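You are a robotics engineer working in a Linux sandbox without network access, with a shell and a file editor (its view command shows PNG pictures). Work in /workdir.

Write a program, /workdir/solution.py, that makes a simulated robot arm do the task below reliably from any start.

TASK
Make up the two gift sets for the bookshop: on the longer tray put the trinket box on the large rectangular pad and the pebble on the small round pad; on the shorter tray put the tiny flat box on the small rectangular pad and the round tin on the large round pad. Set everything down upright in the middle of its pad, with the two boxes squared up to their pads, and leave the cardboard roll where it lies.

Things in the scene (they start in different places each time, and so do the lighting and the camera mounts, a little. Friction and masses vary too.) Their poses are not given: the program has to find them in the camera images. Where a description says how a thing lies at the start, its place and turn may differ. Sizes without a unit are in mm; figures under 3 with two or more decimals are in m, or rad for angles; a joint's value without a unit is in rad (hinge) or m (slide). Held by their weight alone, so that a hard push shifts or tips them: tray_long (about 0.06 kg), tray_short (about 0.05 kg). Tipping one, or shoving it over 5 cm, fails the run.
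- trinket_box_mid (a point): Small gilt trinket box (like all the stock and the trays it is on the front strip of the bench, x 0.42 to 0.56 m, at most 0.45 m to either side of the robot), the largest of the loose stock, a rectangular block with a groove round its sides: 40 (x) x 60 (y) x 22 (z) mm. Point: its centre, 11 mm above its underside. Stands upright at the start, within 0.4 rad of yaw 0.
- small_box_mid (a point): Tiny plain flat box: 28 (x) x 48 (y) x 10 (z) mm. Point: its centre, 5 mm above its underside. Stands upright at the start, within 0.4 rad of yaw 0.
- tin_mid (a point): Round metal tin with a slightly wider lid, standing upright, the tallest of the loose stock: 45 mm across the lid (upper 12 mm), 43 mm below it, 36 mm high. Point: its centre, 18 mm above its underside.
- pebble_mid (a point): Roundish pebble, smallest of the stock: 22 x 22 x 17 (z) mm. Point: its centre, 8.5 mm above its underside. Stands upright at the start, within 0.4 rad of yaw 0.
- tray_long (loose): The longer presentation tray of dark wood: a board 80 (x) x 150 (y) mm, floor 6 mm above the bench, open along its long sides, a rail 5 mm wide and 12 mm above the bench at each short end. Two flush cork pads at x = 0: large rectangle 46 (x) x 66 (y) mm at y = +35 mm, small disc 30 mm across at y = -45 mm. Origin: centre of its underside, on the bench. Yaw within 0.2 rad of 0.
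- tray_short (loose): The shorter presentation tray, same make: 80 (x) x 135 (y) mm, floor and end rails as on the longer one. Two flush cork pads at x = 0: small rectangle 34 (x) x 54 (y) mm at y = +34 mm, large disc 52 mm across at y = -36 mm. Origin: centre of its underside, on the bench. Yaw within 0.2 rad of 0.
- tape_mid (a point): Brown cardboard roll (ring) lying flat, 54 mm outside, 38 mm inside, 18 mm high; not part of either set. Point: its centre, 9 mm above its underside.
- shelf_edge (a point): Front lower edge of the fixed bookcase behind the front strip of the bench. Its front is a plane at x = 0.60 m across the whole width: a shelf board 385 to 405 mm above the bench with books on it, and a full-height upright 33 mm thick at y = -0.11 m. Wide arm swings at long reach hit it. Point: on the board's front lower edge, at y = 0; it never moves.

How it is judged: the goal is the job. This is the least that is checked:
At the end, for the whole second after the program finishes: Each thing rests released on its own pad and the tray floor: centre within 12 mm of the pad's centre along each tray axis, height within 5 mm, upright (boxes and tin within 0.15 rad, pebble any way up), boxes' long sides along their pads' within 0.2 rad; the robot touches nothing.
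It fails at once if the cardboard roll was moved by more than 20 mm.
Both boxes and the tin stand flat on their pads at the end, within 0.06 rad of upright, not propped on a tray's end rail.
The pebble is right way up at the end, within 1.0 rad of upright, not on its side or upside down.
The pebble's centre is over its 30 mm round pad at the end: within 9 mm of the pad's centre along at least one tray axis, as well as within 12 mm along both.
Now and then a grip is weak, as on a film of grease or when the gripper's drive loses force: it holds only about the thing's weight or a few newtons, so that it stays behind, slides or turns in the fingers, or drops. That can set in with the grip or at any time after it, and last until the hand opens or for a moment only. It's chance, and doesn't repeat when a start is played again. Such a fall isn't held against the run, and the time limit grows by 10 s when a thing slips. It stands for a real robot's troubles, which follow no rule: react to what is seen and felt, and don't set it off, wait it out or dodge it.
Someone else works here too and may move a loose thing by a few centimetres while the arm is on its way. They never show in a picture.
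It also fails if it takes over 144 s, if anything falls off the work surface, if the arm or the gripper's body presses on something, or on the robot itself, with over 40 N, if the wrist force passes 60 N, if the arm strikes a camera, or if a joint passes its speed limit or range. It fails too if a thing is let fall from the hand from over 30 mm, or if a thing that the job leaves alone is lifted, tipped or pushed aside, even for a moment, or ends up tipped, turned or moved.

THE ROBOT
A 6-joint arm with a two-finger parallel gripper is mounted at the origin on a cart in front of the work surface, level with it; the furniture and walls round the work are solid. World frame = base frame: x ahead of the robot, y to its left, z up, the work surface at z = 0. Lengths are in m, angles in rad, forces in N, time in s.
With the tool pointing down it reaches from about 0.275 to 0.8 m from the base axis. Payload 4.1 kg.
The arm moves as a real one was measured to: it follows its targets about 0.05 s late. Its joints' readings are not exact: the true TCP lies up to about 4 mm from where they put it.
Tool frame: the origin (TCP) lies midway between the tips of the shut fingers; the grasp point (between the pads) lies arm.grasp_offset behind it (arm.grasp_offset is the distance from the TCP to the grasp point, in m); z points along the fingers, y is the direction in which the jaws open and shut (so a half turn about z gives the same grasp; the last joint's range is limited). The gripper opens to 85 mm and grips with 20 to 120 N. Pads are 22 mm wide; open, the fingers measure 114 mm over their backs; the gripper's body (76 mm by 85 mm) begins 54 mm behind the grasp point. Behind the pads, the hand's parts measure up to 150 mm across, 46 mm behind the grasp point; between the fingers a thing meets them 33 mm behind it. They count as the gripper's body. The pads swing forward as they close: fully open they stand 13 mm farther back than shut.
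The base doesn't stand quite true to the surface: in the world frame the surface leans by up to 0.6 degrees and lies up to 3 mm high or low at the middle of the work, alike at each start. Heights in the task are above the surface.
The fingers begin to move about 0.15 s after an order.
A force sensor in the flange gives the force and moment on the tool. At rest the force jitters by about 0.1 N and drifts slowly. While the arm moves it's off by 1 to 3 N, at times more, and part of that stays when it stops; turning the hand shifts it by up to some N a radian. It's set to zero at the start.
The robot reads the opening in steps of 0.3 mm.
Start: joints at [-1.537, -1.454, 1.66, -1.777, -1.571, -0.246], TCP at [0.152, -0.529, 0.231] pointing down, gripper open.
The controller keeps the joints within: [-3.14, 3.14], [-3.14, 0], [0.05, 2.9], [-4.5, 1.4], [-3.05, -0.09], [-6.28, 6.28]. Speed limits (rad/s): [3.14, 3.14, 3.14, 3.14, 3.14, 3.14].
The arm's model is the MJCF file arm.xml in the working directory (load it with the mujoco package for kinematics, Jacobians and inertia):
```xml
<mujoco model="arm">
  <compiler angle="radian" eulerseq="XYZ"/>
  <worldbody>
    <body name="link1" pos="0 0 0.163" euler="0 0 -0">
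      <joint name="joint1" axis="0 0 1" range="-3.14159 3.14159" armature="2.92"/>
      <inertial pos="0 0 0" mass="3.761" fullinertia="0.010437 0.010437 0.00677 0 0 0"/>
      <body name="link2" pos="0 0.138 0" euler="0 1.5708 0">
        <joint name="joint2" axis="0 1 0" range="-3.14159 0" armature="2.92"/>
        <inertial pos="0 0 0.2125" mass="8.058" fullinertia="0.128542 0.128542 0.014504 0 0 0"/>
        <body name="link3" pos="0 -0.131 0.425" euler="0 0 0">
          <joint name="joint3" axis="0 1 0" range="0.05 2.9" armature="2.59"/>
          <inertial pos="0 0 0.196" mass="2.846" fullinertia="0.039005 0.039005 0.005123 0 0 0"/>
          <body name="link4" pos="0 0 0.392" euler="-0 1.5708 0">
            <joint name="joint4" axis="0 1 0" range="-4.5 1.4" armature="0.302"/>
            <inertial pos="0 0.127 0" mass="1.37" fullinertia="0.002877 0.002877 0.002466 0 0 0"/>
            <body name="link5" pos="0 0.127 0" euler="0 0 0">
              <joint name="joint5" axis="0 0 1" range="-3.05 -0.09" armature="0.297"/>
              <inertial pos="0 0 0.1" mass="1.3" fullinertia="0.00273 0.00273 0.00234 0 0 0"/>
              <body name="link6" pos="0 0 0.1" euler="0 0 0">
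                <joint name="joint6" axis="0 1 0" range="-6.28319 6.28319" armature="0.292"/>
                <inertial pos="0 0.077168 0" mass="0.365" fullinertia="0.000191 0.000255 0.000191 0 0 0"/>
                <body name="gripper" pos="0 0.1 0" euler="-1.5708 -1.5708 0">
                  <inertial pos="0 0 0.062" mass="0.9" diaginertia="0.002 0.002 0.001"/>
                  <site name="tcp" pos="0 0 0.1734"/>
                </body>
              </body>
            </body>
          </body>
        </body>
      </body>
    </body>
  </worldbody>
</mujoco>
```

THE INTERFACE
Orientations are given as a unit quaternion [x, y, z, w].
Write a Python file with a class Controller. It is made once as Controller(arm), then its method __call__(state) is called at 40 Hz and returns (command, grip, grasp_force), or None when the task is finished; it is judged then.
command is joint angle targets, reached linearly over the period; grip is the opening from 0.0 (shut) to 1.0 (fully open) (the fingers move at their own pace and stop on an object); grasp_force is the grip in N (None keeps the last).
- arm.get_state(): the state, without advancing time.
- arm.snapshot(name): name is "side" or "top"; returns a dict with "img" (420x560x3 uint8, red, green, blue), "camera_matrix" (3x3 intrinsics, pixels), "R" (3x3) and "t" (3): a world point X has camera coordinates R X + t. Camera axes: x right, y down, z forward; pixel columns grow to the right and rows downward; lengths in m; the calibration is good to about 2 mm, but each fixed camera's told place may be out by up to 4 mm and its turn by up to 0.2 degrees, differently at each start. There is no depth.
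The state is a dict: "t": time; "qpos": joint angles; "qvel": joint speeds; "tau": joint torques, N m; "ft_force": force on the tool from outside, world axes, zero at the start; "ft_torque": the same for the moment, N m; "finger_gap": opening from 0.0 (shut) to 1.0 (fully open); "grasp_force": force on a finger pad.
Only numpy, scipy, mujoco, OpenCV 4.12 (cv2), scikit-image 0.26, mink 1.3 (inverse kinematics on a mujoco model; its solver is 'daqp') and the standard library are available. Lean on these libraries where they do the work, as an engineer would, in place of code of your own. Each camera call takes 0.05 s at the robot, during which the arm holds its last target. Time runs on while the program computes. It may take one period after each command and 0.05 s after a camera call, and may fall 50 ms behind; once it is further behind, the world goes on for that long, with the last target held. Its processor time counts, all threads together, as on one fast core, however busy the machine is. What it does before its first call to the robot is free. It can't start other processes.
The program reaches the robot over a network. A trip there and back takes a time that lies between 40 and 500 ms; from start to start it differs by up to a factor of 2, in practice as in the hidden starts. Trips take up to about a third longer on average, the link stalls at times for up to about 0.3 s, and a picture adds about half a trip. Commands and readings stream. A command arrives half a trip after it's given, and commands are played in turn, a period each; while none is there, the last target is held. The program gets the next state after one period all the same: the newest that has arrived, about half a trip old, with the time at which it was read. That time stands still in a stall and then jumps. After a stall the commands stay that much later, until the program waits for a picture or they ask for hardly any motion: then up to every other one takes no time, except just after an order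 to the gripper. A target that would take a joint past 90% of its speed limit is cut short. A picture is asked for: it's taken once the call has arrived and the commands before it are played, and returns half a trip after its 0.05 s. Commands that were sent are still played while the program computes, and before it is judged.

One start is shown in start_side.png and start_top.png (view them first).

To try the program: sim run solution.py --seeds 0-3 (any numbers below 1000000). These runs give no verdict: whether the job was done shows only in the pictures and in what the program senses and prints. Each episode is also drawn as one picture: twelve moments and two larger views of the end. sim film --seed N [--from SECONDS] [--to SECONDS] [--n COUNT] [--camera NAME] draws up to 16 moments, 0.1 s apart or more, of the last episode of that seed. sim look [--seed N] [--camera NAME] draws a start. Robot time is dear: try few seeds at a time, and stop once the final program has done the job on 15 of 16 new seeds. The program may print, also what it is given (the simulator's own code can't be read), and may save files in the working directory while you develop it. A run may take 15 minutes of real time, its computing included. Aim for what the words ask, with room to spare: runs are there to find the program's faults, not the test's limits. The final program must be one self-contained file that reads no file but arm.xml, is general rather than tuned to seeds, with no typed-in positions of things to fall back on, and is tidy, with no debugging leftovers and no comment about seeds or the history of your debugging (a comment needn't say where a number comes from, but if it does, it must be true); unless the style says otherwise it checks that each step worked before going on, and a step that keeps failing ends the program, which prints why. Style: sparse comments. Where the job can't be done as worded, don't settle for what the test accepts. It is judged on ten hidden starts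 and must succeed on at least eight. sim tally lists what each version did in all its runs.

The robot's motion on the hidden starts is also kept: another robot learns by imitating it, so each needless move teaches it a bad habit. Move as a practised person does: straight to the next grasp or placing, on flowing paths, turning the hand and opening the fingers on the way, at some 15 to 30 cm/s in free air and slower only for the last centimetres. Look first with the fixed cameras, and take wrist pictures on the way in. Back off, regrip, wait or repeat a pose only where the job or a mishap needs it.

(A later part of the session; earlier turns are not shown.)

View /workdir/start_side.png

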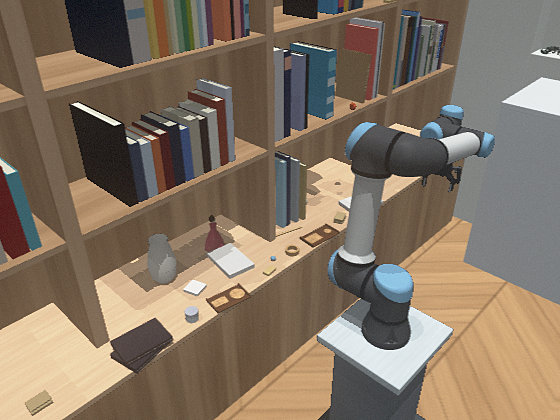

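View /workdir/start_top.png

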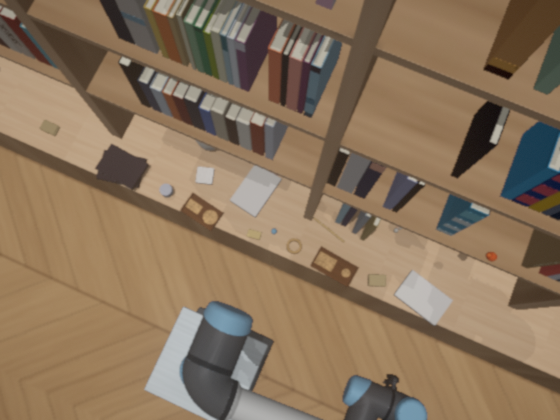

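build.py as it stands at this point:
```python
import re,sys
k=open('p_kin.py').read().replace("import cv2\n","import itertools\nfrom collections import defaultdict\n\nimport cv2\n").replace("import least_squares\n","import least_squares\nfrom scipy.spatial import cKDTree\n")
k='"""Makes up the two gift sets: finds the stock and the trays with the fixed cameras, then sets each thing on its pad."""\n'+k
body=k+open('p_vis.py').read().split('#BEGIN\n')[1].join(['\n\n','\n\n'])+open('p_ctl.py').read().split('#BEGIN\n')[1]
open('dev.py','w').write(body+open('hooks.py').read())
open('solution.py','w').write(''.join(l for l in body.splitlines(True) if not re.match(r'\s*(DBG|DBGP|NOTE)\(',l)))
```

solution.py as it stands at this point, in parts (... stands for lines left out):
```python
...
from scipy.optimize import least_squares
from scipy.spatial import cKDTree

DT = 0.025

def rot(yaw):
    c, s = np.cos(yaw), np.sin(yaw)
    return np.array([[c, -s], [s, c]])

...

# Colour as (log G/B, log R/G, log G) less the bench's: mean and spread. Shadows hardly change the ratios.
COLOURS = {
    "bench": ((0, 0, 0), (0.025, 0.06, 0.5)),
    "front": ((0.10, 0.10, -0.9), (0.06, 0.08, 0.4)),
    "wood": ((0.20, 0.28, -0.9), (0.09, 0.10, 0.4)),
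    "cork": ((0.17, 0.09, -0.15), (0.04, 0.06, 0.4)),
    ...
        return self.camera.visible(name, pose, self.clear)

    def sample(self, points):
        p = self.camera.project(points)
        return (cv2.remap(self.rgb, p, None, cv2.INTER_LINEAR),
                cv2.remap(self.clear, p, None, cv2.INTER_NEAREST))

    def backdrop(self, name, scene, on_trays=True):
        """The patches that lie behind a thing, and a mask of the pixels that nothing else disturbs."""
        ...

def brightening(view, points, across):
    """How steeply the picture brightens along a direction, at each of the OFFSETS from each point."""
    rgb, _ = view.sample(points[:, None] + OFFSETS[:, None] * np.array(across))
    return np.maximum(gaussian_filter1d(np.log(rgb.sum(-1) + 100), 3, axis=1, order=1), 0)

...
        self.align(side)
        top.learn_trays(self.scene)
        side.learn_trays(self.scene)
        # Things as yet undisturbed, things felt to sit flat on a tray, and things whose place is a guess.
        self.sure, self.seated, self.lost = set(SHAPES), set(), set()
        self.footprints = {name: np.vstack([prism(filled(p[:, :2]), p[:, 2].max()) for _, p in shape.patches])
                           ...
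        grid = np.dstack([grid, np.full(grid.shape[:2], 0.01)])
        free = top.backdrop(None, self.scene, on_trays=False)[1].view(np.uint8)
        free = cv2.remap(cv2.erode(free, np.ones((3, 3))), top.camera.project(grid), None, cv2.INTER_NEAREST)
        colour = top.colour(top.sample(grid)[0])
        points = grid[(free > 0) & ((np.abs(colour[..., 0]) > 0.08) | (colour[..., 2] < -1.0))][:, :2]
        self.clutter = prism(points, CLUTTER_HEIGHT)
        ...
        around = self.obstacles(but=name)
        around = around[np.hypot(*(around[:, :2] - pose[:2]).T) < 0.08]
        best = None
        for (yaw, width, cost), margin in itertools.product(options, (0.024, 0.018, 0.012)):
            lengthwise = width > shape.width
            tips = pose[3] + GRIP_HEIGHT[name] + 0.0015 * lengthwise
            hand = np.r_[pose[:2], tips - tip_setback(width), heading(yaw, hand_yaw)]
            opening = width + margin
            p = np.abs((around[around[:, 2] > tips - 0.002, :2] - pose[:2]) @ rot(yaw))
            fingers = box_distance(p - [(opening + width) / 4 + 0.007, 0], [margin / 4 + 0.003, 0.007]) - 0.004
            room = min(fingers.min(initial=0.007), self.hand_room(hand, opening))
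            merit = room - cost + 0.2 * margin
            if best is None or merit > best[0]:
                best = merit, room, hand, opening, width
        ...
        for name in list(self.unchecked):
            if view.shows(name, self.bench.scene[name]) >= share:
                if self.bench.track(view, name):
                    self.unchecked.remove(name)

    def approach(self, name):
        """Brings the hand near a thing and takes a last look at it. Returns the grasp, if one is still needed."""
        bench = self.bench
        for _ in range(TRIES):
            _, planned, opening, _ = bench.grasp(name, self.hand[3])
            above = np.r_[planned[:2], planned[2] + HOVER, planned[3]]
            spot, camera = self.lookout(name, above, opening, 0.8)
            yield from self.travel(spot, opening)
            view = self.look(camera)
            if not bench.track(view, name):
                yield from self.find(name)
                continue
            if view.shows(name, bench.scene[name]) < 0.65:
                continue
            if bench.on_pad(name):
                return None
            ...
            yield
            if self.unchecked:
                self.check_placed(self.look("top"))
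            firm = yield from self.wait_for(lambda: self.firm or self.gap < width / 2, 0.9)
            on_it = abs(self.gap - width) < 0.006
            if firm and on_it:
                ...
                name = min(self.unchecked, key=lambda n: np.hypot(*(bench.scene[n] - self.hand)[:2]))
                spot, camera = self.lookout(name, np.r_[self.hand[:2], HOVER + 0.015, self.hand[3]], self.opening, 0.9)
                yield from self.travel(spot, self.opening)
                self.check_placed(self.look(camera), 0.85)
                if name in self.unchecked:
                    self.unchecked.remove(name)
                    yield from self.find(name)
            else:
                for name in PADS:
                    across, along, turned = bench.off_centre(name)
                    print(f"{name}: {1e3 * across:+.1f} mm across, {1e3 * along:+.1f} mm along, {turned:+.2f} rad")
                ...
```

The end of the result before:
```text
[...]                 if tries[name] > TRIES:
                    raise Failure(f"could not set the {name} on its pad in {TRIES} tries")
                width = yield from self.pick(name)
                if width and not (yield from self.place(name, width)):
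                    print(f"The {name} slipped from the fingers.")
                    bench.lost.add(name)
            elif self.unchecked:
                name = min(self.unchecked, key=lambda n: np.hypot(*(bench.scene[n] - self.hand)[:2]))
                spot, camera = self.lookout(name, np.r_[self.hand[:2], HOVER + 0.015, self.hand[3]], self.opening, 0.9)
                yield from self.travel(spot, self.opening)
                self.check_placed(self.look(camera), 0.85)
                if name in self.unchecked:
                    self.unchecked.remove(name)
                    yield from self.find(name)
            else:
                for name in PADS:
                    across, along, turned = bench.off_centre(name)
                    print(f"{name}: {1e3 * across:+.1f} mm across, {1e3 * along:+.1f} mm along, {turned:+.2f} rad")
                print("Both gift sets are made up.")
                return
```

```bash
cd /workdir; python - <<'E'
def rep(a,b):
    global s
    assert a in s,a
    s=s.replace(a,b)
s=open('p_ctl.py').read()
rep('''        for (yaw, width, cost), margin in itertools.product(options, (0.024, 0.018, 0.012)):
            lengthwise = width > shape.width
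            tips = pose[3] + GRIP_HEIGHT[name] + 0.0015 * lengthwise
''','''        # A thing that lies against a tray can be gripped higher up, above the tray's floor or rail.
        usual = pose[3] + GRIP_HEIGHT[name]
        levels = [usual] + [h for h in (FLOOR + 0.0021, RAIL + 0.0021) if usual < h < pose[3] + shape.height - 0.0018]
        for (yaw, width, cost), margin, level in itertools.product(options, (0.024, 0.018, 0.012), levels):
            tips = max(level, usual + 0.0015 * (width > shape.width))
''')
rep("merit = room - cost + 0.2 * margin","merit = room - cost + 0.2 * margin - 0.008 * (level > usual)")
rep("self.gap < width / 2, 0.9)","self.gap < width / 2, 1.3)")
rep('''                    self.unchecked.remove(name)
                    DBGP(self, view, name)
''','''                    self.unchecked.remove(name)
                    DBGP(self, view, name)
                    if self.bench.on_pad(name):
                        self.bench.seated.add(name)
''')
rep("things felt to sit flat on a tray","things known to sit flat on their pads")
rep('''                self.check_placed(self.look(camera), 0.85)
''','''                view = self.look(camera)
                for other in set(PADS) - self.unchecked:
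                    if view.shows(other, bench.scene[other]) > 0.95:
                        bench.track(view, other)
                self.check_placed(view, 0.85)
''')
rep("top.sample(grid)[0]","top.sample(grid)")
open('p_ctl.py','w').write(s)
s=open('p_vis.py').read()
rep('''        p = self.camera.project(points)
        return (cv2.remap(self.rgb, p, None, cv2.INTER_LINEAR),
                cv2.remap(self.clear, p, None, cv2.INTER_NEAREST))
''','''        return cv2.remap(self.rgb, self.camera.project(points), None, cv2.INTER_LINEAR)
''')
rep("rgb, _ = view.sample","rgb = view.sample")
rep('''    "bench": ((0, 0, 0), (0.025, 0.06, 0.5)),\n''','')
open('p_vis.py','w').write(s)
s=open('p_kin.py').read()
rep("DT = 0.025\n\ndef","DT = 0.025\n\n\ndef"); rep("]])\n\nclass","]])\n\n\nclass")
open('p_kin.py','w').write(s)
E
python build.py; awk 'length>120{print FILENAME": "FNR}' solution.py; sed -n '/^BENCH_EDGE/,/^STROKE/p' solution.py | sed -n '1,16p;75,215p'; OMP_NUM_THREADS=1 OPENBLAS_NUM_THREADS=1 python stress.py | cut -c1-260
```

```bash
cd /workdir; sim run solution.py --seeds 23,1000-1007
```

```text
BENCH_EDGE = 0.445
BOOKCASE, SHELF = 0.60, 0.385
UPRIGHT_Y, UPRIGHT_WIDTH = -0.11, 0.033
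FLOOR, RAIL = 0.006, 0.012
OFFSETS = np.linspace(-0.016, 0.016, 65)


def bench_z(y):
    """Height of the bench as the arm reads it, measured by touch."""
    return 0.00435 - 0.00085 * y + 0.0029 * y * y


def rectangle(width, length, y=0.0):
    return np.array([[1, 1], [-1, 1], [-1, -1], [1, -1]]) * [width / 2, length / 2] + [0, y]


        "flat box": ("short tray", 0.034), "tin": ("short tray", -0.036)}

# Colour as (log G/B, log R/G, log G) less the bench's: mean and spread. Shadows hardly change the ratios.
COLOURS = {
    "front": ((0.10, 0.10, -0.9), (0.06, 0.08, 0.4)),
    "wood": ((0.20, 0.28, -0.9), (0.09, 0.10, 0.4)),
    "cork": ((0.17, 0.09, -0.15), (0.04, 0.06, 0.4)),
    "pebble": ((-0.33, -0.39, -0.13), (0.08, 0.10, 0.5)),
    "tin": ((-0.22, -0.16, 0.0), (0.05, 0.07, 0.5)),
    "roll": ((0.14, 0.07, -0.2), (0.04, 0.06, 0.5)),
    "flat box": ((0.125, -0.04, 0.03), (0.03, 0.045, 0.5)),
    "trinket box": ((0.06, -0.04, -0.05), (0.02, 0.035, 0.5)),
}


def features(rgb):
    log = np.log(np.maximum(rgb, 4.0))
    return np.stack([log[..., 1] - log[..., 2], log[..., 0] - log[..., 1], log[..., 1]], -1)


def coverage(corners, pixels, blur):
    """Share of each pixel that the convex hull of the corners covers."""
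    hull = cv2.convexHull(corners.astype(np.float32))[:, 0]
    edge = np.diff(hull, axis=0, append=hull[:1])
    normal = edge[:, ::-1] * np.float32([1, -1]) / (np.hypot(*edge.T)[:, None] + np.float32(1e-9))
    distance = (normal @ pixels.T - (normal * hull).sum(1)[:, None]).max(0)
    return 0.5 - 0.5 * np.tanh(distance / np.float32(blur))


class Camera:
    def __init__(self, name, shot):
        self.name = name
        self.K, self.R, self.t = shot["camera_matrix"], shot["R"], shot["t"]
        self.size = shot["img"].shape[:2]
        self.shift, self.bias = np.zeros((2, 2)), {}
        self.colours = {kind: np.array(mean) for kind, (mean, _) in COLOURS.items()}
        self.soften, self.blur = {"top": (0.4, 1.05), "side": (0.8, 0.8)}[name]

    def to_camera(self, points):
        """From robot coordinates; the mount's error is a shift in x and y that varies along the bench."""
        points = points.copy()
        points[..., :2] += self.shift[0] + points[..., 1:2] * self.shift[1]
        return points @ self.R.T + self.t

    def project(self, points):
        """Pixels of points given as x, y and height above the bench."""
        points = points.copy()
        points[..., 2] += bench_z(points[..., 1])
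        p = self.to_camera(points) @ self.K.T
        return (p[..., :2] / p[..., 2:]).astype(np.float32)

    def clear_of(self, capsules):
        mask = np.ones(self.size, np.uint8)
        for ends, radius in capsules:
            p = self.to_camera(ends) @ self.K.T
            a, b = np.rint(8 * p[:, :2] / p[:, 2:]).astype(int).tolist()
            cv2.line(mask, a, b, 0, int(2 * radius * self.K[0, 0] / p[:, 2].min() + 2), shift=3)
        return mask

    def silhouette(self, points, grow=0):
        mask = np.zeros(self.size, np.uint8)
        hull = np.rint(8 * cv2.convexHull(self.project(points))).astype(np.int32)
        cv2.fillConvexPoly(mask, hull, 1, shift=3)
        if grow:
            cv2.polylines(mask, [hull], True, 1, 2 * grow, shift=3)
        return mask.view(bool)

    def visible(self, name, pose, clear):
        return clear[self.silhouette(placed(SHAPES[name].hull, pose), 1)].mean()


class View:
    """One picture, with the arm masked out."""
    CELL = 0.0025

    def __init__(self, camera, image, capsules):
        self.camera = camera
        self.clear = camera.clear_of(capsules)
        self.rgb = cv2.GaussianBlur(image.astype(np.float32), (0, 0), camera.soften)
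        strip = camera.silhouette(prism(rectangle(0.11, 0.92) + [0.515, 0], 0))
        f = features(self.rgb[strip & (self.clear > 0)])
        bench = f[(np.abs(f[:, 0] - np.median(f[:, 0])) < 0.06) & (f[:, 2] > np.median(f[:, 2]) - 0.65)]
        self.bench = bench.mean(0)
        spread = np.cov(bench.T)
        # Shade has a slight tint, which is taken out.
        self.tint = np.float32([spread[0, 2] / (spread[2, 2] + 0.005), 0, 0])
        self.noise = np.array([0.02, 0.02 + 2 * np.sqrt(spread[1, 1]), 0.1 + 0.6 * np.sqrt(spread[2, 2])])

    def colour(self, rgb):
        f = features(rgb) - self.bench
        return f - self.tint * np.clip(f[..., 2:], -0.5, 0.5)

    def shows(self, name, pose):
        return self.camera.visible(name, pose, self.clear)

    def sample(self, points):
        return cv2.remap(self.rgb, self.camera.project(points), None, cv2.INTER_LINEAR)

    def backdrop(self, name, scene, on_trays=True):
        """The patches that lie behind a thing, and a mask of the pixels that nothing else disturbs."""
        patches = [("front", prism(rectangle(0.2, 1.6) + [BENCH_EDGE - 0.1, 0], 0))]
        free = self.clear > 0
        for other, pose in scene.items():
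            if on_trays and other in TRAYS and name not in TRAYS:
                patches += [(c, placed(p, pose)) for c, p in SHAPES[other].patches]
            elif other != name:
                free &= ~self.camera.silhouette(placed(SHAPES[other].hull, pose), 1)
        return patches, free

    def search(self, name, scene, low, high, yaws, on_trays=True):
        """The pose between two corners whose outline correlates best with the thing's colour, and that score."""
        shape, cell = SHAPES[name], self.CELL
        pad = int((0.5 * np.hypot(shape.width, shape.length) + 0.6 * shape.height + 0.01) / cell)
        xs, ys = (np.arange(low[i] - pad * cell, high[i] + (pad + 0.5) * cell, cell) for i in (0, 1))
        level = shape.height / 2
        pixels = self.camera.project(np.stack(np.broadcast_arrays(xs[:, None], ys, level), -1))
        patches, free = self.backdrop(name, scene, on_trays)
        own = shape.patches[0][0].removesuffix(" side")
        behind = np.zeros(pixels.shape[:2] + (3,), np.float32)
        for kind, points in patches:
            inside = cv2.remap(self.camera.silhouette(points).view(np.uint8), pixels, None, cv2.INTER_NEAREST)
            behind[inside > 0] = self.camera.colours[kind]
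        mean, spread = np.float32([self.camera.colours[own], COLOURS[own][1]])
        seen = (self.colour(cv2.remap(self.rgb, pixels, None, cv2.INTER_LINEAR)) - behind) / spread
        wanted = (mean - behind) / spread
        along = (seen * wanted).sum(-1) / ((wanted ** 2).sum(-1) + 1)
        across = ((seen - np.clip(along, 0, 2)[..., None] * wanted) ** 2).sum(-1)
        signal = np.float32(np.clip(along, -0.6, 1.5) / (1 + (across / 16) ** 2))
        weight = np.float32(cv2.remap(free.view(np.uint8), pixels, None, cv2.INTER_NEAREST))
        eye = -self.camera.R.T @ self.camera.t - np.r_[np.add(low, high) / 2, level]

        def total(image, kernel):
            return cv2.matchTemplate(image, kernel, cv2.TM_CCORR)

        best = (None, -np.inf)
        for yaw in [0.0] if shape.is_round else yaws:
            template = np.zeros((2 * pad + 1, 2 * pad + 1), np.float32)
            window = template.copy()
            for kind, points in shape.patches:
                p = placed(points, (0, 0, yaw, -level))
                p = (p[:, :2] - p[:, 2:] * eye[:2] / eye[2])[:, ::-1]
(0, 0, 'trinket box: +0.0 mm across, +0.0 mm along, +0.00 rad\npebble: +0.0 mm across, +0.0 mm along, +0.00 rad\nflat box: +0.0 mm across, +0.0 mm along, +0.00 rad\ntin: +0.0 mm across, +0.0 mm along, +0.00 rad\nBoth gift sets are made up.', 19.175, np.float64
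(0, 1, 'trinket box: +0.0 mm across, +0.0 mm along, +0.00 rad\npebble: +0.0 mm across, +0.0 mm along, +0.00 rad\nflat box: +0.0 mm across, +0.0 mm along, +0.00 rad\ntin: +0.0 mm across, +0.0 mm along, +0.00 rad\nBoth gift sets are made up.', 19.525000000000002
(0, 2, 'trinket box: +0.0 mm across, +0.0 mm along, +0.00 rad\npebble: +0.0 mm across, +0.0 mm along, +0.00 rad\nflat box: +0.0 mm across, +0.0 mm along, +0.00 rad\ntin: +0.0 mm across, +0.0 mm along, +0.00 rad\nBoth gift sets are made up.', 19.525000000000002
(0, 3, 'trinket box: +0.0 mm across, +0.0 mm along, +0.00 rad\npebble: +0.0 mm across, +0.0 mm along, +0.00 rad\nflat box: +0.0 mm across, +0.0 mm along, +0.00 rad\ntin: +0.0 mm across, +0.0 mm along, +0.00 rad\nBoth gift sets are made up.', 19.55, np.float64(
(1, 0, 'trinket box: +0.0 mm across, +0.0 mm along, +0.00 rad\npebble: +0.0 mm across, +0.0 mm along, +0.00 rad\nflat box: +0.0 mm across, +0.0 mm along, +0.00 rad\ntin: +0.0 mm across, +0.0 mm along, +0.00 rad\nBoth gift sets are made up.', 20.075000000000003
(1, 1, 'trinket box: +0.0 mm across, +0.0 mm along, +0.00 rad\npebble: +0.0 mm across, +0.0 mm along, +0.00 rad\nflat box: +0.0 mm across, +0.0 mm along, +0.00 rad\ntin: +0.0 mm across, +0.0 mm along, +0.00 rad\nBoth gift sets are made up.', 19.875, np.float64
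(1, 2, 'trinket box: +0.0 mm across, +0.0 mm along, +0.00 rad\npebble: +0.0 mm across, +0.0 mm along, +0.00 rad\nflat box: +0.0 mm across, +0.0 mm along, +0.00 rad\ntin: +0.0 mm across, +0.0 mm along, +0.00 rad\nBoth gift sets are made up.', 20.125, np.float64
(1, 3, 'trinket box: +0.0 mm across, +0.0 mm along, +0.00 rad\npebble: +0.0 mm across, +0.0 mm along, +0.00 rad\nflat box: +0.0 mm across, +0.0 mm along, +0.00 rad\ntin: +0.0 mm across, +0.0 mm along, +0.00 rad\nBoth gift sets are made up.', 20.200000000000003
(2, 0, 'trinket box: +0.0 mm across, +0.0 mm along, +0.00 rad\npebble: +0.0 mm across, +0.0 mm along, +0.00 rad\nflat box: +0.0 mm across, +0.0 mm along, +0.00 rad\ntin: +0.0 mm across, +0.0 mm along, +0.00 rad\nBoth gift sets are made up.', 19.575000000000003
(2, 1, 'trinket box: +0.0 mm across, +0.0 mm along, +0.00 rad\npebble: +0.0 mm across, +0.0 mm along, +0.00 rad\nflat box: +0.0 mm across, +0.0 mm along, +0.00 rad\ntin: +0.0 mm across, +0.0 mm along, +0.00 rad\nBoth gift sets are made up.', 19.55, np.float64(
(2, 2, 'trinket box: +0.0 mm across, +0.0 mm along, +0.00 rad\npebble: +0.0 mm across, +0.0 mm along, +0.00 rad\nflat box: +0.0 mm across, +0.0 mm along, +0.00 rad\ntin: +0.0 mm across, +0.0 mm along, +0.00 rad\nBoth gift sets are made up.', 20.025000000000002
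(2, 3, 'trinket box: +0.0 mm across, +0.0 mm along, +0.00 rad\npebble: +0.0 mm across, +0.0 mm along, +0.00 rad\nflat box: +0.0 mm across, +0.0 mm along, +0.00 rad\ntin: +0.0 mm across, +0.0 mm along, +0.00 rad\nBoth gift sets are made up.', 19.675, np.float64
(3, 0, 'trinket box: +0.0 mm across, +0.0 mm along, +0.00 rad\npebble: +0.0 mm across, +0.0 mm along, +0.00 rad\nflat box: +0.0 mm across, +0.0 mm along, +0.00 rad\ntin: +0.0 mm across, +0.0 mm along, +0.00 rad\nBoth gift sets are made up.', 18.875, np.float64
(3, 1, 'trinket box: +0.0 mm across, +0.0 mm along, +0.00 rad\npebble: +0.0 mm across, +0.0 mm along, +0.00 rad\nflat box: +0.0 mm across, +0.0 mm along, +0.00 rad\ntin: +0.0 mm across, +0.0 mm along, +0.00 rad\nBoth gift sets are made up.', 19.125, np.float64
(3, 2, 'trinket box: +0.0 mm across, +0.0 mm along, +0.00 rad\npebble: +0.0 mm across, +0.0 mm along, +0.00 rad\nflat box: +0.0 mm across, +0.0 mm along, +0.00 rad\ntin: +0.0 mm across, +0.0 mm along, +0.00 rad\nBoth gift sets are made up.', 19.0, np.float64(0
(3, 3, 'trinket box: +0.0 mm across, +0.0 mm along, +0.00 rad\npebble: +0.0 mm across, +0.0 mm along, +0.00 rad\nflat box: +0.0 mm across, +0.0 mm along, +0.00 rad\ntin: +0.0 mm across, +0.0 mm along, +0.00 rad\nBoth gift sets are made up.', 18.900000000000002
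(4, 0, 'trinket box: +0.0 mm across, +0.0 mm along, +0.00 rad\npebble: +0.0 mm across, +0.0 mm along, +0.00 rad\nflat box: +0.0 mm across, +0.0 mm along, +0.00 rad\ntin: +0.0 mm across, +0.0 mm along, +0.00 rad\nBoth gift sets are made up.', 18.150000000000002
(4, 1, 'trinket box: +0.0 mm across, +0.0 mm along, +0.00 rad\npebble: +0.0 mm across, +0.0 mm along, +0.00 rad\nflat box: +0.0 mm across, +0.0 mm along, +0.00 rad\ntin: +0.0 mm across, +0.0 mm along, +0.00 rad\nBoth gift sets are made up.', 17.975, np.float64
(4, 2, 'trinket box: +0.0 mm across, +0.0 mm along, +0.00 rad\npebble: +0.0 mm across, +0.0 mm along, +0.00 rad\nflat box: +0.0 mm across, +0.0 mm along, +0.00 rad\ntin: +0.0 mm across, +0.0 mm along, +0.00 rad\nBoth gift sets are made up.', 18.325, np.float64
(4, 3, 'trinket box: +0.0 mm across, +0.0 mm along, +0.00 rad\npebble: +0.0 mm across, +0.0 mm along, +0.00 rad\nflat box: +0.0 mm across, +0.0 mm along, +0.00 rad\ntin: +0.0 mm across, +0.0 mm along, +0.00 rad\nBoth gift sets are made up.', 18.400000000000002
(5, 0, 'trinket box: +0.0 mm across, +0.0 mm along, +0.00 rad\npebble: +0.0 mm across, +0.0 mm along, +0.00 rad\nflat box: +0.0 mm across, +0.0 mm along, +0.00 rad\ntin: +0.0 mm across, +0.0 mm along, +0.00 rad\nBoth gift sets are made up.', 17.525000000000002
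(5, 1, 'trinket box: +0.0 mm across, +0.0 mm along, +0.00 rad\npebble: +0.0 mm across, +0.0 mm along, +0.00 rad\nflat box: +0.0 mm across, +0.0 mm along, +0.00 rad\ntin: +0.0 mm across, +0.0 mm along, +0.00 rad\nBoth gift sets are made up.', 17.525000000000002
(5, 2, 'trinket box: +0.0 mm across, +0.0 mm along, +0.00 rad\npebble: +0.0 mm across, +0.0 mm along, +0.00 rad\nflat box: +0.0 mm across, +0.0 mm along, +0.00 rad\ntin: +0.0 mm across, +0.0 mm along, +0.00 rad\nBoth gift sets are made up.', 17.925, np.float64
(5, 3, 'trinket box: +0.0 mm across, +0.0 mm along, +0.00 rad\npebble: +0.0 mm across, +0.0 mm along, +0.00 rad\nflat box: +0.0 mm across, +0.0 mm along, +0.00 rad\ntin: +0.0 mm across, +0.0 mm along, +0.00 rad\nBoth gift sets are made up.', 18.400000000000002
(6, 0, 'trinket box: +0.0 mm across, +0.0 mm along, +0.00 rad\npebble: +0.0 mm across, +0.0 mm along, +0.00 rad\nflat box: +0.0 mm across, +0.0 mm along, +0.00 rad\ntin: +0.0 mm across, +0.0 mm along, +0.00 rad\nBoth gift sets are made up.', 22.75, np.float64(
(6, 1, 'trinket box: +0.0 mm across, +0.0 mm along, +0.00 rad\npebble: +0.0 mm across, +0.0 mm along, +0.00 rad\nflat box: +0.0 mm across, +0.0 mm along, +0.00 rad\ntin: +0.0 mm across, +0.0 mm along, +0.00 rad\nBoth gift sets are made up.', 22.900000000000002
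(6, 2, 'trinket box: +0.0 mm across, +0.0 mm along, +0.00 rad\npebble: +0.0 mm across, +0.0 mm along, +0.00 rad\nflat box: +0.0 mm across, +0.0 mm along, +0.00 rad\ntin: +0.0 mm across, +0.0 mm along, +0.00 rad\nBoth gift sets are made up.', 22.775000000000002
(6, 3, 'trinket box: +0.0 mm across, +0.0 mm along, +0.00 rad\npebble: +0.0 mm across, +0.0 mm along, +0.00 rad\nflat box: +0.0 mm across, +0.0 mm along, +0.00 rad\ntin: +0.0 mm across, +0.0 mm along, +0.00 rad\nBoth gift sets are made up.', 22.775000000000002
(7, 0, 'trinket box: +0.0 mm across, +0.0 mm along, +0.00 rad\npebble: +0.0 mm across, +0.0 mm along, +0.00 rad\nflat box: +0.0 mm across, +0.0 mm along, +0.00 rad\ntin: +0.0 mm across, +0.0 mm along, +0.00 rad\nBoth gift sets are made up.', 18.625, np.float64
(7, 1, 'trinket box: +0.0 mm across, +0.0 mm along, +0.00 rad\npebble: +0.0 mm across, +0.0 mm along, +0.00 rad\nflat box: +0.0 mm across, +0.0 mm along, +0.00 rad\ntin: +0.0 mm across, +0.0 mm along, +0.00 rad\nBoth gift sets are made up.', 20.025000000000002
< truncated lines 188-358 >
...0 rad\ntin: +0.0 mm across, +0.0 mm along, +0.00 rad\nBoth gift sets are made up.', 20.07500000000000
(50, 1, 'trinket box: +0.0 mm across, +0.0 mm along, +0.00 rad\npebble: +0.0 mm across, +0.0 mm along, +0.00 rad\nflat box: +0.0 mm across, +0.0 mm along, +0.00 rad\ntin: +0.0 mm across, +0.0 mm along, +0.00 rad\nBoth gift sets are made up.', 20.225, np.float6
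(50, 2, 'trinket box: +0.0 mm across, +0.0 mm along, +0.00 rad\npebble: +0.0 mm across, +0.0 mm along, +0.00 rad\nflat box: +0.0 mm across, +0.0 mm along, +0.00 rad\ntin: +0.0 mm across, +0.0 mm along, +0.00 rad\nBoth gift sets are made up.', 20.15000000000000
(50, 3, 'trinket box: +0.0 mm across, +0.0 mm along, +0.00 rad\npebble: +0.0 mm across, +0.0 mm along, +0.00 rad\nflat box: +0.0 mm across, +0.0 mm along, +0.00 rad\ntin: +0.0 mm across, +0.0 mm along, +0.00 rad\nBoth gift sets are made up.', 20.15000000000000
(51, 0, 'trinket box: +0.0 mm across, +0.0 mm along, +0.00 rad\npebble: +0.0 mm across, +0.0 mm along, +0.00 rad\nflat box: +0.0 mm across, +0.0 mm along, +0.00 rad\ntin: +0.0 mm across, +0.0 mm along, +0.00 rad\nBoth gift sets are made up.', 20.57500000000000
(51, 1, 'trinket box: +0.0 mm across, +0.0 mm along, +0.00 rad\npebble: +0.0 mm across, +0.0 mm along, +0.00 rad\nflat box: +0.0 mm across, +0.0 mm along, +0.00 rad\ntin: +0.0 mm across, +0.0 mm along, +0.00 rad\nBoth gift sets are made up.', 20.85, np.float64
(51, 2, 'trinket box: +0.0 mm across, +0.0 mm along, +0.00 rad\npebble: +0.0 mm across, +0.0 mm along, +0.00 rad\nflat box: +0.0 mm across, +0.0 mm along, +0.00 rad\ntin: +0.0 mm across, +0.0 mm along, +0.00 rad\nBoth gift sets are made up.', 20.57500000000000
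(51, 3, 'trinket box: +0.0 mm across, +0.0 mm along, +0.00 rad\npebble: +0.0 mm across, +0.0 mm along, +0.00 rad\nflat box: +0.0 mm across, +0.0 mm along, +0.00 rad\ntin: +0.0 mm across, +0.0 mm along, +0.00 rad\nBoth gift sets are made up.', 22.07500000000000
(52, 0, 'trinket box: +0.0 mm across, +0.0 mm along, +0.00 rad\npebble: +0.0 mm across, +0.0 mm along, +0.00 rad\nflat box: +0.0 mm across, +0.0 mm along, +0.00 rad\ntin: +0.0 mm across, +0.0 mm along, +0.00 rad\nBoth gift sets are made up.', 20.925, np.float6
(52, 1, 'trinket box: +0.0 mm across, +0.0 mm along, +0.00 rad\npebble: +0.0 mm across, +0.0 mm along, +0.00 rad\nflat box: +0.0 mm across, +0.0 mm along, +0.00 rad\ntin: +0.0 mm across, +0.0 mm along, +0.00 rad\nBoth gift sets are made up.', 20.975, np.float6
(52, 2, 'trinket box: +0.0 mm across, +0.0 mm along, +0.00 rad\npebble: +0.0 mm across, +0.0 mm along, +0.00 rad\nflat box: +0.0 mm across, +0.0 mm along, +0.00 rad\ntin: +0.0 mm across, +0.0 mm along, +0.00 rad\nBoth gift sets are made up.', 22.57500000000000
(52, 3, 'trinket box: +0.0 mm across, +0.0 mm along, +0.00 rad\npebble: +0.0 mm across, +0.0 mm along, +0.00 rad\nflat box: +0.0 mm across, +0.0 mm along, +0.00 rad\ntin: +0.0 mm across, +0.0 mm along, +0.00 rad\nBoth gift sets are made up.', 20.90000000000000
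(53, 0, 'trinket box: +0.0 mm across, +0.0 mm along, +0.00 rad\npebble: +0.0 mm across, +0.0 mm along, +0.00 rad\nflat box: +0.0 mm across, +0.0 mm along, +0.00 rad\ntin: +0.0 mm across, +0.0 mm along, +0.00 rad\nBoth gift sets are made up.', 20.25, np.float64
(53, 1, 'trinket box: +0.0 mm across, +0.0 mm along, +0.00 rad\npebble: +0.0 mm across, +0.0 mm along, +0.00 rad\nflat box: +0.0 mm across, +0.0 mm along, +0.00 rad\ntin: +0.0 mm across, +0.0 mm along, +0.00 rad\nBoth gift sets are made up.', 20.32500000000000
(53, 2, 'trinket box: +0.0 mm across, +0.0 mm along, +0.00 rad\npebble: +0.0 mm across, +0.0 mm along, +0.00 rad\nflat box: +0.0 mm across, +0.0 mm along, +0.00 rad\ntin: +0.0 mm across, +0.0 mm along, +0.00 rad\nBoth gift sets are made up.', 20.27500000000000
(53, 3, 'trinket box: +0.0 mm across, +0.0 mm along, +0.00 rad\npebble: +0.0 mm across, +0.0 mm along, +0.00 rad\nflat box: +0.0 mm across, +0.0 mm along, +0.00 rad\ntin: +0.0 mm across, +0.0 mm along, +0.00 rad\nBoth gift sets are made up.', 20.32500000000000
(54, 0, 'trinket box: +0.0 mm across, +0.0 mm along, +0.00 rad\npebble: +0.0 mm across, +0.0 mm along, +0.00 rad\nflat box: +0.0 mm across, +0.0 mm along, +0.00 rad\ntin: +0.0 mm across, +0.0 mm along, +0.00 rad\nBoth gift sets are made up.', 18.15000000000000
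(54, 1, 'trinket box: +0.0 mm across, +0.0 mm along, +0.00 rad\npebble: +0.0 mm across, +0.0 mm along, +0.00 rad\nflat box: +0.0 mm across, +0.0 mm along, +0.00 rad\ntin: +0.0 mm across, +0.0 mm along, +0.00 rad\nBoth gift sets are made up.', 18.3, np.float64(
(54, 2, 'trinket box: +0.0 mm across, +0.0 mm along, +0.00 rad\npebble: +0.0 mm across, +0.0 mm along, +0.00 rad\nflat box: +0.0 mm across, +0.0 mm along, +0.00 rad\ntin: +0.0 mm across, +0.0 mm along, +0.00 rad\nBoth gift sets are made up.', 18.27500000000000
(54, 3, 'trinket box: +0.0 mm across, +0.0 mm along, +0.00 rad\npebble: +0.0 mm across, +0.0 mm along, +0.00 rad\nflat box: +0.0 mm across, +0.0 mm along, +0.00 rad\ntin: +0.0 mm across, +0.0 mm along, +0.00 rad\nBoth gift sets are made up.', 18.2, np.float64(
(55, 0, 'trinket box: +0.0 mm across, +0.0 mm along, +0.00 rad\npebble: +0.0 mm across, +0.0 mm along, +0.00 rad\nflat box: +0.0 mm across, +0.0 mm along, +0.00 rad\ntin: +0.0 mm across, +0.0 mm along, +0.00 rad\nBoth gift sets are made up.', 21.27500000000000
(55, 1, 'trinket box: +0.0 mm across, +0.0 mm along, +0.00 rad\npebble: +0.0 mm across, +0.0 mm along, +0.00 rad\nflat box: +0.0 mm across, +0.0 mm along, +0.00 rad\ntin: +0.0 mm across, +0.0 mm along, +0.00 rad\nBoth gift sets are made up.', 21.15000000000000
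(55, 2, 'trinket box: +0.0 mm across, +0.0 mm along, +0.00 rad\npebble: +0.0 mm across, +0.0 mm along, +0.00 rad\nflat box: +0.0 mm across, +0.0 mm along, +0.00 rad\ntin: +0.0 mm across, +0.0 mm along, +0.00 rad\nBoth gift sets are made up.', 22.02500000000000
(55, 3, 'trinket box: +0.0 mm across, +0.0 mm along, +0.00 rad\npebble: +0.0 mm across, +0.0 mm along, +0.00 rad\nflat box: +0.0 mm across, +0.0 mm along, +0.00 rad\ntin: +0.0 mm across, +0.0 mm along, +0.00 rad\nBoth gift sets are made up.', 21.45000000000000
(56, 0, 'trinket box: +0.0 mm across, +0.0 mm along, +0.00 rad\npebble: +0.0 mm across, +0.0 mm along, +0.00 rad\nflat box: +0.0 mm across, +0.0 mm along, +0.00 rad\ntin: +0.0 mm across, +0.0 mm along, +0.00 rad\nBoth gift sets are made up.', 17.425, np.float6
(56, 1, 'trinket box: +0.0 mm across, +0.0 mm along, +0.00 rad\npebble: +0.0 mm across, +0.0 mm along, +0.00 rad\nflat box: +0.0 mm across, +0.0 mm along, +0.00 rad\ntin: +0.0 mm across, +0.0 mm along, +0.00 rad\nBoth gift sets are made up.', 17.7, np.float64(
(56, 2, 'trinket box: +0.0 mm across, +0.0 mm along, +0.00 rad\npebble: +0.0 mm across, +0.0 mm along, +0.00 rad\nflat box: +0.0 mm across, +0.0 mm along, +0.00 rad\ntin: +0.0 mm across, +0.0 mm along, +0.00 rad\nBoth gift sets are made up.', 17.5, np.float64(
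(56, 3, 'trinket box: +0.0 mm across, +0.0 mm along, +0.00 rad\npebble: +0.0 mm across, +0.0 mm along, +0.00 rad\nflat box: +0.0 mm across, +0.0 mm along, +0.00 rad\ntin: +0.0 mm across, +0.0 mm along, +0.00 rad\nBoth gift sets are made up.', 17.8, np.float64(
(57, 0, 'trinket box: +0.0 mm across, +0.0 mm along, +0.00 rad\npebble: +0.0 mm across, +0.0 mm along, +0.00 rad\nflat box: +0.0 mm across, +0.0 mm along, +0.00 rad\ntin: +0.0 mm across, +0.0 mm along, +0.00 rad\nBoth gift sets are made up.', 18.6, np.float64(
(57, 1, 'trinket box: +0.0 mm across, +0.0 mm along, +0.00 rad\npebble: +0.0 mm across, +0.0 mm along, +0.00 rad\nflat box: +0.0 mm across, +0.0 mm along, +0.00 rad\ntin: +0.0 mm across, +0.0 mm along, +0.00 rad\nBoth gift sets are made up.', 19.0, np.float64(
(57, 2, 'trinket box: +0.0 mm across, +0.0 mm along, +0.00 rad\npebble: +0.0 mm across, +0.0 mm along, +0.00 rad\nflat box: +0.0 mm across, +0.0 mm along, +0.00 rad\ntin: +0.0 mm across, +0.0 mm along, +0.00 rad\nBoth gift sets are made up.', 18.27500000000000
(57, 3, 'trinket box: +0.0 mm across, +0.0 mm along, +0.00 rad\npebble: +0.0 mm across, +0.0 mm along, +0.00 rad\nflat box: +0.0 mm across, +0.0 mm along, +0.00 rad\ntin: +0.0 mm across, +0.0 mm along, +0.00 rad\nBoth gift sets are made up.', 18.77500000000000
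(58, 0, 'trinket box: +0.0 mm across, +0.0 mm along, +0.00 rad\npebble: +0.0 mm across, +0.0 mm along, +0.00 rad\nflat box: +0.0 mm across, +0.0 mm along, +0.00 rad\ntin: +0.0 mm across, +0.0 mm along, +0.00 rad\nBoth gift sets are made up.', 19.075, np.float6
(58, 1, 'trinket box: +0.0 mm across, +0.0 mm along, +0.00 rad\npebble: +0.0 mm across, +0.0 mm along, +0.00 rad\nflat box: +0.0 mm across, +0.0 mm along, +0.00 rad\ntin: +0.0 mm across, +0.0 mm along, +0.00 rad\nBoth gift sets are made up.', 19.125, np.float6
(58, 2, 'trinket box: +0.0 mm across, +0.0 mm along, +0.00 rad\npebble: +0.0 mm across, +0.0 mm along, +0.00 rad\nflat box: +0.0 mm across, +0.0 mm along, +0.00 rad\ntin: +0.0 mm across, +0.0 mm along, +0.00 rad\nBoth gift sets are made up.', 19.20000000000000
(58, 3, 'trinket box: +0.0 mm across, +0.0 mm along, +0.00 rad\npebble: +0.0 mm across, +0.0 mm along, +0.00 rad\nflat box: +0.0 mm across, +0.0 mm along, +0.00 rad\ntin: +0.0 mm across, +0.0 mm along, +0.00 rad\nBoth gift sets are made up.', 18.8, np.float64(
(59, 0, 'trinket box: +0.0 mm across, +0.0 mm along, +0.00 rad\npebble: +0.0 mm across, +0.0 mm along, +0.00 rad\nflat box: +0.0 mm across, +0.0 mm along, +0.00 rad\ntin: +0.0 mm across, +0.0 mm along, +0.00 rad\nBoth gift sets are made up.', 18.075, np.float6
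(59, 1, 'trinket box: +0.0 mm across, +0.0 mm along, +0.00 rad\npebble: +0.0 mm across, +0.0 mm along, +0.00 rad\nflat box: +0.0 mm across, +0.0 mm along, +0.00 rad\ntin: +0.0 mm across, +0.0 mm along, +0.00 rad\nBoth gift sets are made up.', 18.2, np.float64(
(59, 2, 'trinket box: +0.0 mm across, +0.0 mm along, +0.00 rad\npebble: +0.0 mm across, +0.0 mm along, +0.00 rad\nflat box: +0.0 mm across, +0.0 mm along, +0.00 rad\ntin: +0.0 mm across, +0.0 mm along, +0.00 rad\nBoth gift sets are made up.', 18.3, np.float64(
(59, 3, 'trinket box: +0.0 mm across, +0.0 mm along, +0.00 rad\npebble: +0.0 mm across, +0.0 mm along, +0.00 rad\nflat box: +0.0 mm across, +0.0 mm along, +0.00 rad\ntin: +0.0 mm across, +0.0 mm along, +0.00 rad\nBoth gift sets are made up.', 18.125, np.float6
(60, 0, 'trinket box: +0.0 mm across, +0.0 mm along, +0.00 rad\npebble: +0.0 mm across, +0.0 mm along, +0.00 rad\nflat box: +0.0 mm across, +0.0 mm along, +0.00 rad\ntin: +0.0 mm across, +0.0 mm along, +0.00 rad\nBoth gift sets are made up.', 20.82500000000000
(60, 1, 'trinket box: +0.0 mm across, +0.0 mm along, +0.00 rad\npebble: +0.0 mm across, +0.0 mm along, +0.00 rad\nflat box: +0.0 mm across, +0.0 mm along, +0.00 rad\ntin: +0.0 mm across, +0.0 mm along, +0.00 rad\nBoth gift sets are made up.', 20.85, np.float64
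(60, 2, 'trinket box: +0.0 mm across, +0.0 mm along, +0.00 rad\npebble: +0.0 mm across, +0.0 mm along, +0.00 rad\nflat box: +0.0 mm across, +0.0 mm along, +0.00 rad\ntin: +0.0 mm across, +0.0 mm along, +0.00 rad\nBoth gift sets are made up.', 20.675, np.float6
(60, 3, 'trinket box: +0.0 mm across, +0.0 mm along, +0.00 rad\npebble: +0.0 mm across, +0.0 mm along, +0.00 rad\nflat box: +0.0 mm across, +0.0 mm along, +0.00 rad\ntin: +0.0 mm across, +0.0 mm along, +0.00 rad\nBoth gift sets are made up.', 20.77500000000000
(61, 0, 'trinket box: +0.0 mm across, +0.0 mm along, +0.00 rad\npebble: +0.0 mm across, +0.0 mm along, +0.00 rad\nflat box: +0.0 mm across, +0.0 mm along, +0.00 rad\ntin: +0.0 mm across, +0.0 mm along, +0.00 rad\nBoth gift sets are made up.', 18.075, np.float6
(61, 1, 'trinket box: +0.0 mm across, +0.0 mm along, +0.00 rad\npebble: +0.0 mm across, +0.0 mm along, +0.00 rad\nflat box: +0.0 mm across, +0.0 mm along, +0.00 rad\ntin: +0.0 mm across, +0.0 mm along, +0.00 rad\nBoth gift sets are made up.', 18.55, np.float64
(61, 2, 'trinket box: +0.0 mm across, +0.0 mm along, +0.00 rad\npebble: +0.0 mm across, +0.0 mm along, +0.00 rad\nflat box: +0.0 mm across, +0.0 mm along, +0.00 rad\ntin: +0.0 mm across, +0.0 mm along, +0.00 rad\nBoth gift sets are made up.', 18.825, np.float6
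(61, 3, 'trinket box: +0.0 mm across, +0.0 mm along, +0.00 rad\npebble: +0.0 mm across, +0.0 mm along, +0.00 rad\nflat box: +0.0 mm across, +0.0 mm along, +0.00 rad\ntin: +0.0 mm across, +0.0 mm along, +0.00 rad\nBoth gift sets are made up.', 17.975, np.float6
(62, 0, 'trinket box: +0.0 mm across, +0.0 mm along, +0.00 rad\npebble: +0.0 mm across, +0.0 mm along, +0.00 rad\nflat box: +0.0 mm across, +0.0 mm along, +0.00 rad\ntin: +0.0 mm across, +0.0 mm along, +0.00 rad\nBoth gift sets are made up.', 21.225, np.float6
(62, 1, 'trinket box: +0.0 mm across, +0.0 mm along, +0.00 rad\npebble: +0.0 mm across, +0.0 mm along, +0.00 rad\nflat box: +0.0 mm across, +0.0 mm along, +0.00 rad\ntin: +0.0 mm across, +0.0 mm along, +0.00 rad\nBoth gift sets are made up.', 21.32500000000000
(62, 2, 'trinket box: +0.0 mm across, +0.0 mm along, +0.00 rad\npebble: +0.0 mm across, +0.0 mm along, +0.00 rad\nflat box: +0.0 mm across, +0.0 mm along, +0.00 rad\ntin: +0.0 mm across, +0.0 mm along, +0.00 rad\nBoth gift sets are made up.', 21.375, np.float6
(62, 3, 'trinket box: +0.0 mm across, +0.0 mm along, +0.00 rad\npebble: +0.0 mm across, +0.0 mm along, +0.00 rad\nflat box: +0.0 mm across, +0.0 mm along, +0.00 rad\ntin: +0.0 mm across, +0.0 mm along, +0.00 rad\nBoth gift sets are made up.', 21.40000000000000
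(63, 0, 'trinket box: +0.0 mm across, +0.0 mm along, +0.00 rad\npebble: +0.0 mm across, +0.0 mm along, +0.00 rad\nflat box: +0.0 mm across, +0.0 mm along, +0.00 rad\ntin: +0.0 mm across, +0.0 mm along, +0.00 rad\nBoth gift sets are made up.', 17.625, np.float6
(63, 1, 'trinket box: +0.0 mm across, +0.0 mm along, +0.00 rad\npebble: +0.0 mm across, +0.0 mm along, +0.00 rad\nflat box: +0.0 mm across, +0.0 mm along, +0.00 rad\ntin: +0.0 mm across, +0.0 mm along, +0.00 rad\nBoth gift sets are made up.', 17.675, np.float6
(63, 2, 'trinket box: +0.0 mm across, +0.0 mm along, +0.00 rad\npebble: +0.0 mm across, +0.0 mm along, +0.00 rad\nflat box: +0.0 mm across, +0.0 mm along, +0.00 rad\ntin: +0.0 mm across, +0.0 mm along, +0.00 rad\nBoth gift sets are made up.', 17.65000000000000
(63, 3, 'trinket box: +0.0 mm across, +0.0 mm along, +0.00 rad\npebble: +0.0 mm across, +0.0 mm along, +0.00 rad\nflat box: +0.0 mm across, +0.0 mm along, +0.00 rad\ntin: +0.0 mm across, +0.0 mm along, +0.00 rad\nBoth gift sets are made up.', 17.7, np.float64(
T qd acc room froom q6 cpu [ 1.190e+01  6.190e-01  1.592e+00  1.000e-03 -1.100e-02  1.677e+00
  7.000e-03] [1.9513e+01 1.1370e+00 2.2950e+00 1.5000e-02 7.0000e-03 2.0230e+00
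 1.1000e-02] [2.385e+01 1.838e+00 2.811e+00 1.500e-02 7.000e-03 3.621e+00 4.000e-02]
lengthwise [(9, ['flat box']), (12, ['trinket box']), (23, ['flat box']), (39, ['trinket box']), (50, ['trinket box'])]
```

```text
seed 23: ran (24.82 s, 0.35 s of it while the program computed)
  peaks (forces smoothed over 0.04 s; joint_speed as a share of its limit): {'wrist_N': 10.15, 'joint_speed': 0.57}; upsets: ['trinket_box was moved 27 mm at 4.7 s']
  printed:
    The grip on the flat box gave way; it may hang lower, so feeling for the tray.
    trinket box: +0.2 mm across, +0.3 mm along, +0.00 rad
    pebble: +0.1 mm across, +0.0 mm along, +0.00 rad
    flat box: -1.3 mm across, -2.6 mm along, +0.03 rad
    tin: +0.9 mm across, -2.7 mm along, +0.00 rad
    Both gift sets are made up.
seed 1000: ran (31.03 s, 0.39 s of it while the program computed)
  peaks (forces smoothed over 0.04 s; joint_speed as a share of its limit): {'wrist_N': 3.32, 'joint_speed': 0.3}; upsets: ['trinket_box was moved 30 mm at 2.9 s']
  printed:
    trinket box: +1.2 mm across, +0.3 mm along, +0.02 rad
    pebble: +0.9 mm across, -1.4 mm along, +0.00 rad
    flat box: +1.9 mm across, +0.4 mm along, -0.01 rad
    tin: +1.7 mm across, +2.8 mm along, +0.00 rad
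    Both gift sets are made up.
seed 1001: ran (28.57 s, 0.3 s of it while the program computed)
  peaks (forces smoothed over 0.04 s; joint_speed as a share of its limit): {'wrist_N': 3.86, 'joint_speed': 0.39}; upsets: ['trinket_box was moved 31 mm at 8.0 s']
  printed:
    trinket box: -1.3 mm across, +0.1 mm along, -0.01 rad
    pebble: -1.6 mm across, +0.7 mm along, +0.00 rad
    flat box: -1.7 mm across, -1.1 mm along, +0.04 rad
    tin: +0.8 mm across, +0.1 mm along, +0.00 rad
    Both gift sets are made up.
seed 1002: ran (24.08 s, 0.46 s of it while the program computed)
  peaks (forces smoothed over 0.04 s; joint_speed as a share of its limit): {'wrist_N': 3.36, 'joint_speed': 0.41}
  printed:
    trinket box: -0.6 mm across, -0.8 mm along, -0.02 rad
    pebble: -0.5 mm across, -0.8 mm along, +0.00 rad
    flat box: -1.3 mm across, -0.0 mm along, -0.02 rad
    tin: +0.7 mm across, -0.1 mm along, +0.00 rad
    Both gift sets are made up.
seed 1003: ran (32.74 s, 0.47 s of it while the program computed)
  peaks (forces smoothed over 0.04 s; joint_speed as a share of its limit): {'wrist_N': 18.73, 'joint_speed': 0.52}; upsets: ['trinket_box was moved 34 mm at 2.9 s']
  printed:
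    The flat box slipped from the fingers.
    trinket box: +1.3 mm across, +1.8 mm along, -0.01 rad
    pebble: -0.1 mm across, +1.2 mm along, +0.00 rad
    flat box: +1.5 mm across, -3.9 mm along, -0.01 rad
    tin: +2.0 mm across, +0.3 mm along, +0.00 rad
    Both gift sets are made up.
seed 1004: ran (28.47 s, 0.38 s of it while the program computed)
  peaks (forces smoothed over 0.04 s; joint_speed as a share of its limit): {'wrist_N': 3.62, 'joint_speed': 0.23}; upsets: ['trinket_box was moved 32 mm at 5.9 s']
  printed:
    trinket box: -0.8 mm across, -2.1 mm along, +0.04 rad
    pebble: -0.3 mm across, -0.9 mm along, +0.00 rad
    flat box: -0.0 mm across, -0.7 mm along, -0.04 rad
    tin: -0.3 mm across, +1.1 mm along, +0.00 rad
    Both gift sets are made up.
seed 1005: ran (27.97 s, 0.42 s of it while the program computed)
  peaks (forces smoothed over 0.04 s; joint_speed as a share of its limit): {'wrist_N': 3.95, 'joint_speed': 0.22}
  printed:
    The tin slipped from the fingers.
    trinket box: +0.7 mm across, -0.4 mm along, -0.00 rad
    pebble: +0.5 mm across, -0.3 mm along, +0.00 rad
    flat box: +0.3 mm across, -0.4 mm along, +0.01 rad
    tin: +1.8 mm across, +0.1 mm along, +0.00 rad
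    Both gift sets are made up.
seed 1006: ran (28.52 s, 0.41 s of it while the program computed)
  peaks (forces smoothed over 0.04 s; joint_speed as a share of its limit): {'wrist_N': 3.57, 'joint_speed': 0.3}; upsets: ['trinket_box was moved 27 mm at 1.9 s']
  printed:
    trinket box: +0.6 mm across, -1.4 mm along, -0.02 rad
    pebble: +0.4 mm across, -0.9 mm along, +0.00 rad
    flat box: +1.9 mm across, +0.3 mm along, -0.00 rad
    tin: +0.6 mm across, +2.1 mm along, +0.00 rad
    Both gift sets are made up.
seed 1007: ran (27.67 s, 0.34 s of it while the program computed)
  peaks (forces smoothed over 0.04 s; joint_speed as a share of its limit): {'wrist_N': 13.19, 'joint_speed': 0.26}; upsets: ['trinket_box was moved 19 mm at 2.1 s']
  printed:
    The grip on the tin gave way; it may hang lower, so feeling for the tray.
    trinket box: -0.3 mm across, -2.0 mm along, -0.02 rad
    pebble: +0.3 mm across, -1.7 mm along, +0.00 rad
    flat box: +1.1 mm across, -0.8 mm along, +0.01 rad
    tin: +1.7 mm across, -0.2 mm along, +0.00 rad
    Both gift sets are made up.
seed 23 drawn, picture: /workdir/pics/film_110_23.png
seed 1000 drawn, picture: /workdir/pics/film_110_1000.png
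seed 1001 drawn, picture: /workdir/pics/film_110_1001.png
seed 1002 drawn, picture: /workdir/pics/film_110_1002.png
seed 1003 drawn, picture: /workdir/pics/film_110_1003.png
seed 1004 drawn, picture: /workdir/pics/film_110_1004.png
seed 1005 drawn, picture: /workdir/pics/film_110_1005.png
seed 1006 drawn, picture: /workdir/pics/film_110_1006.png
seed 1007 drawn, picture: /workdir/pics/film_110_1007.png
9 run
```

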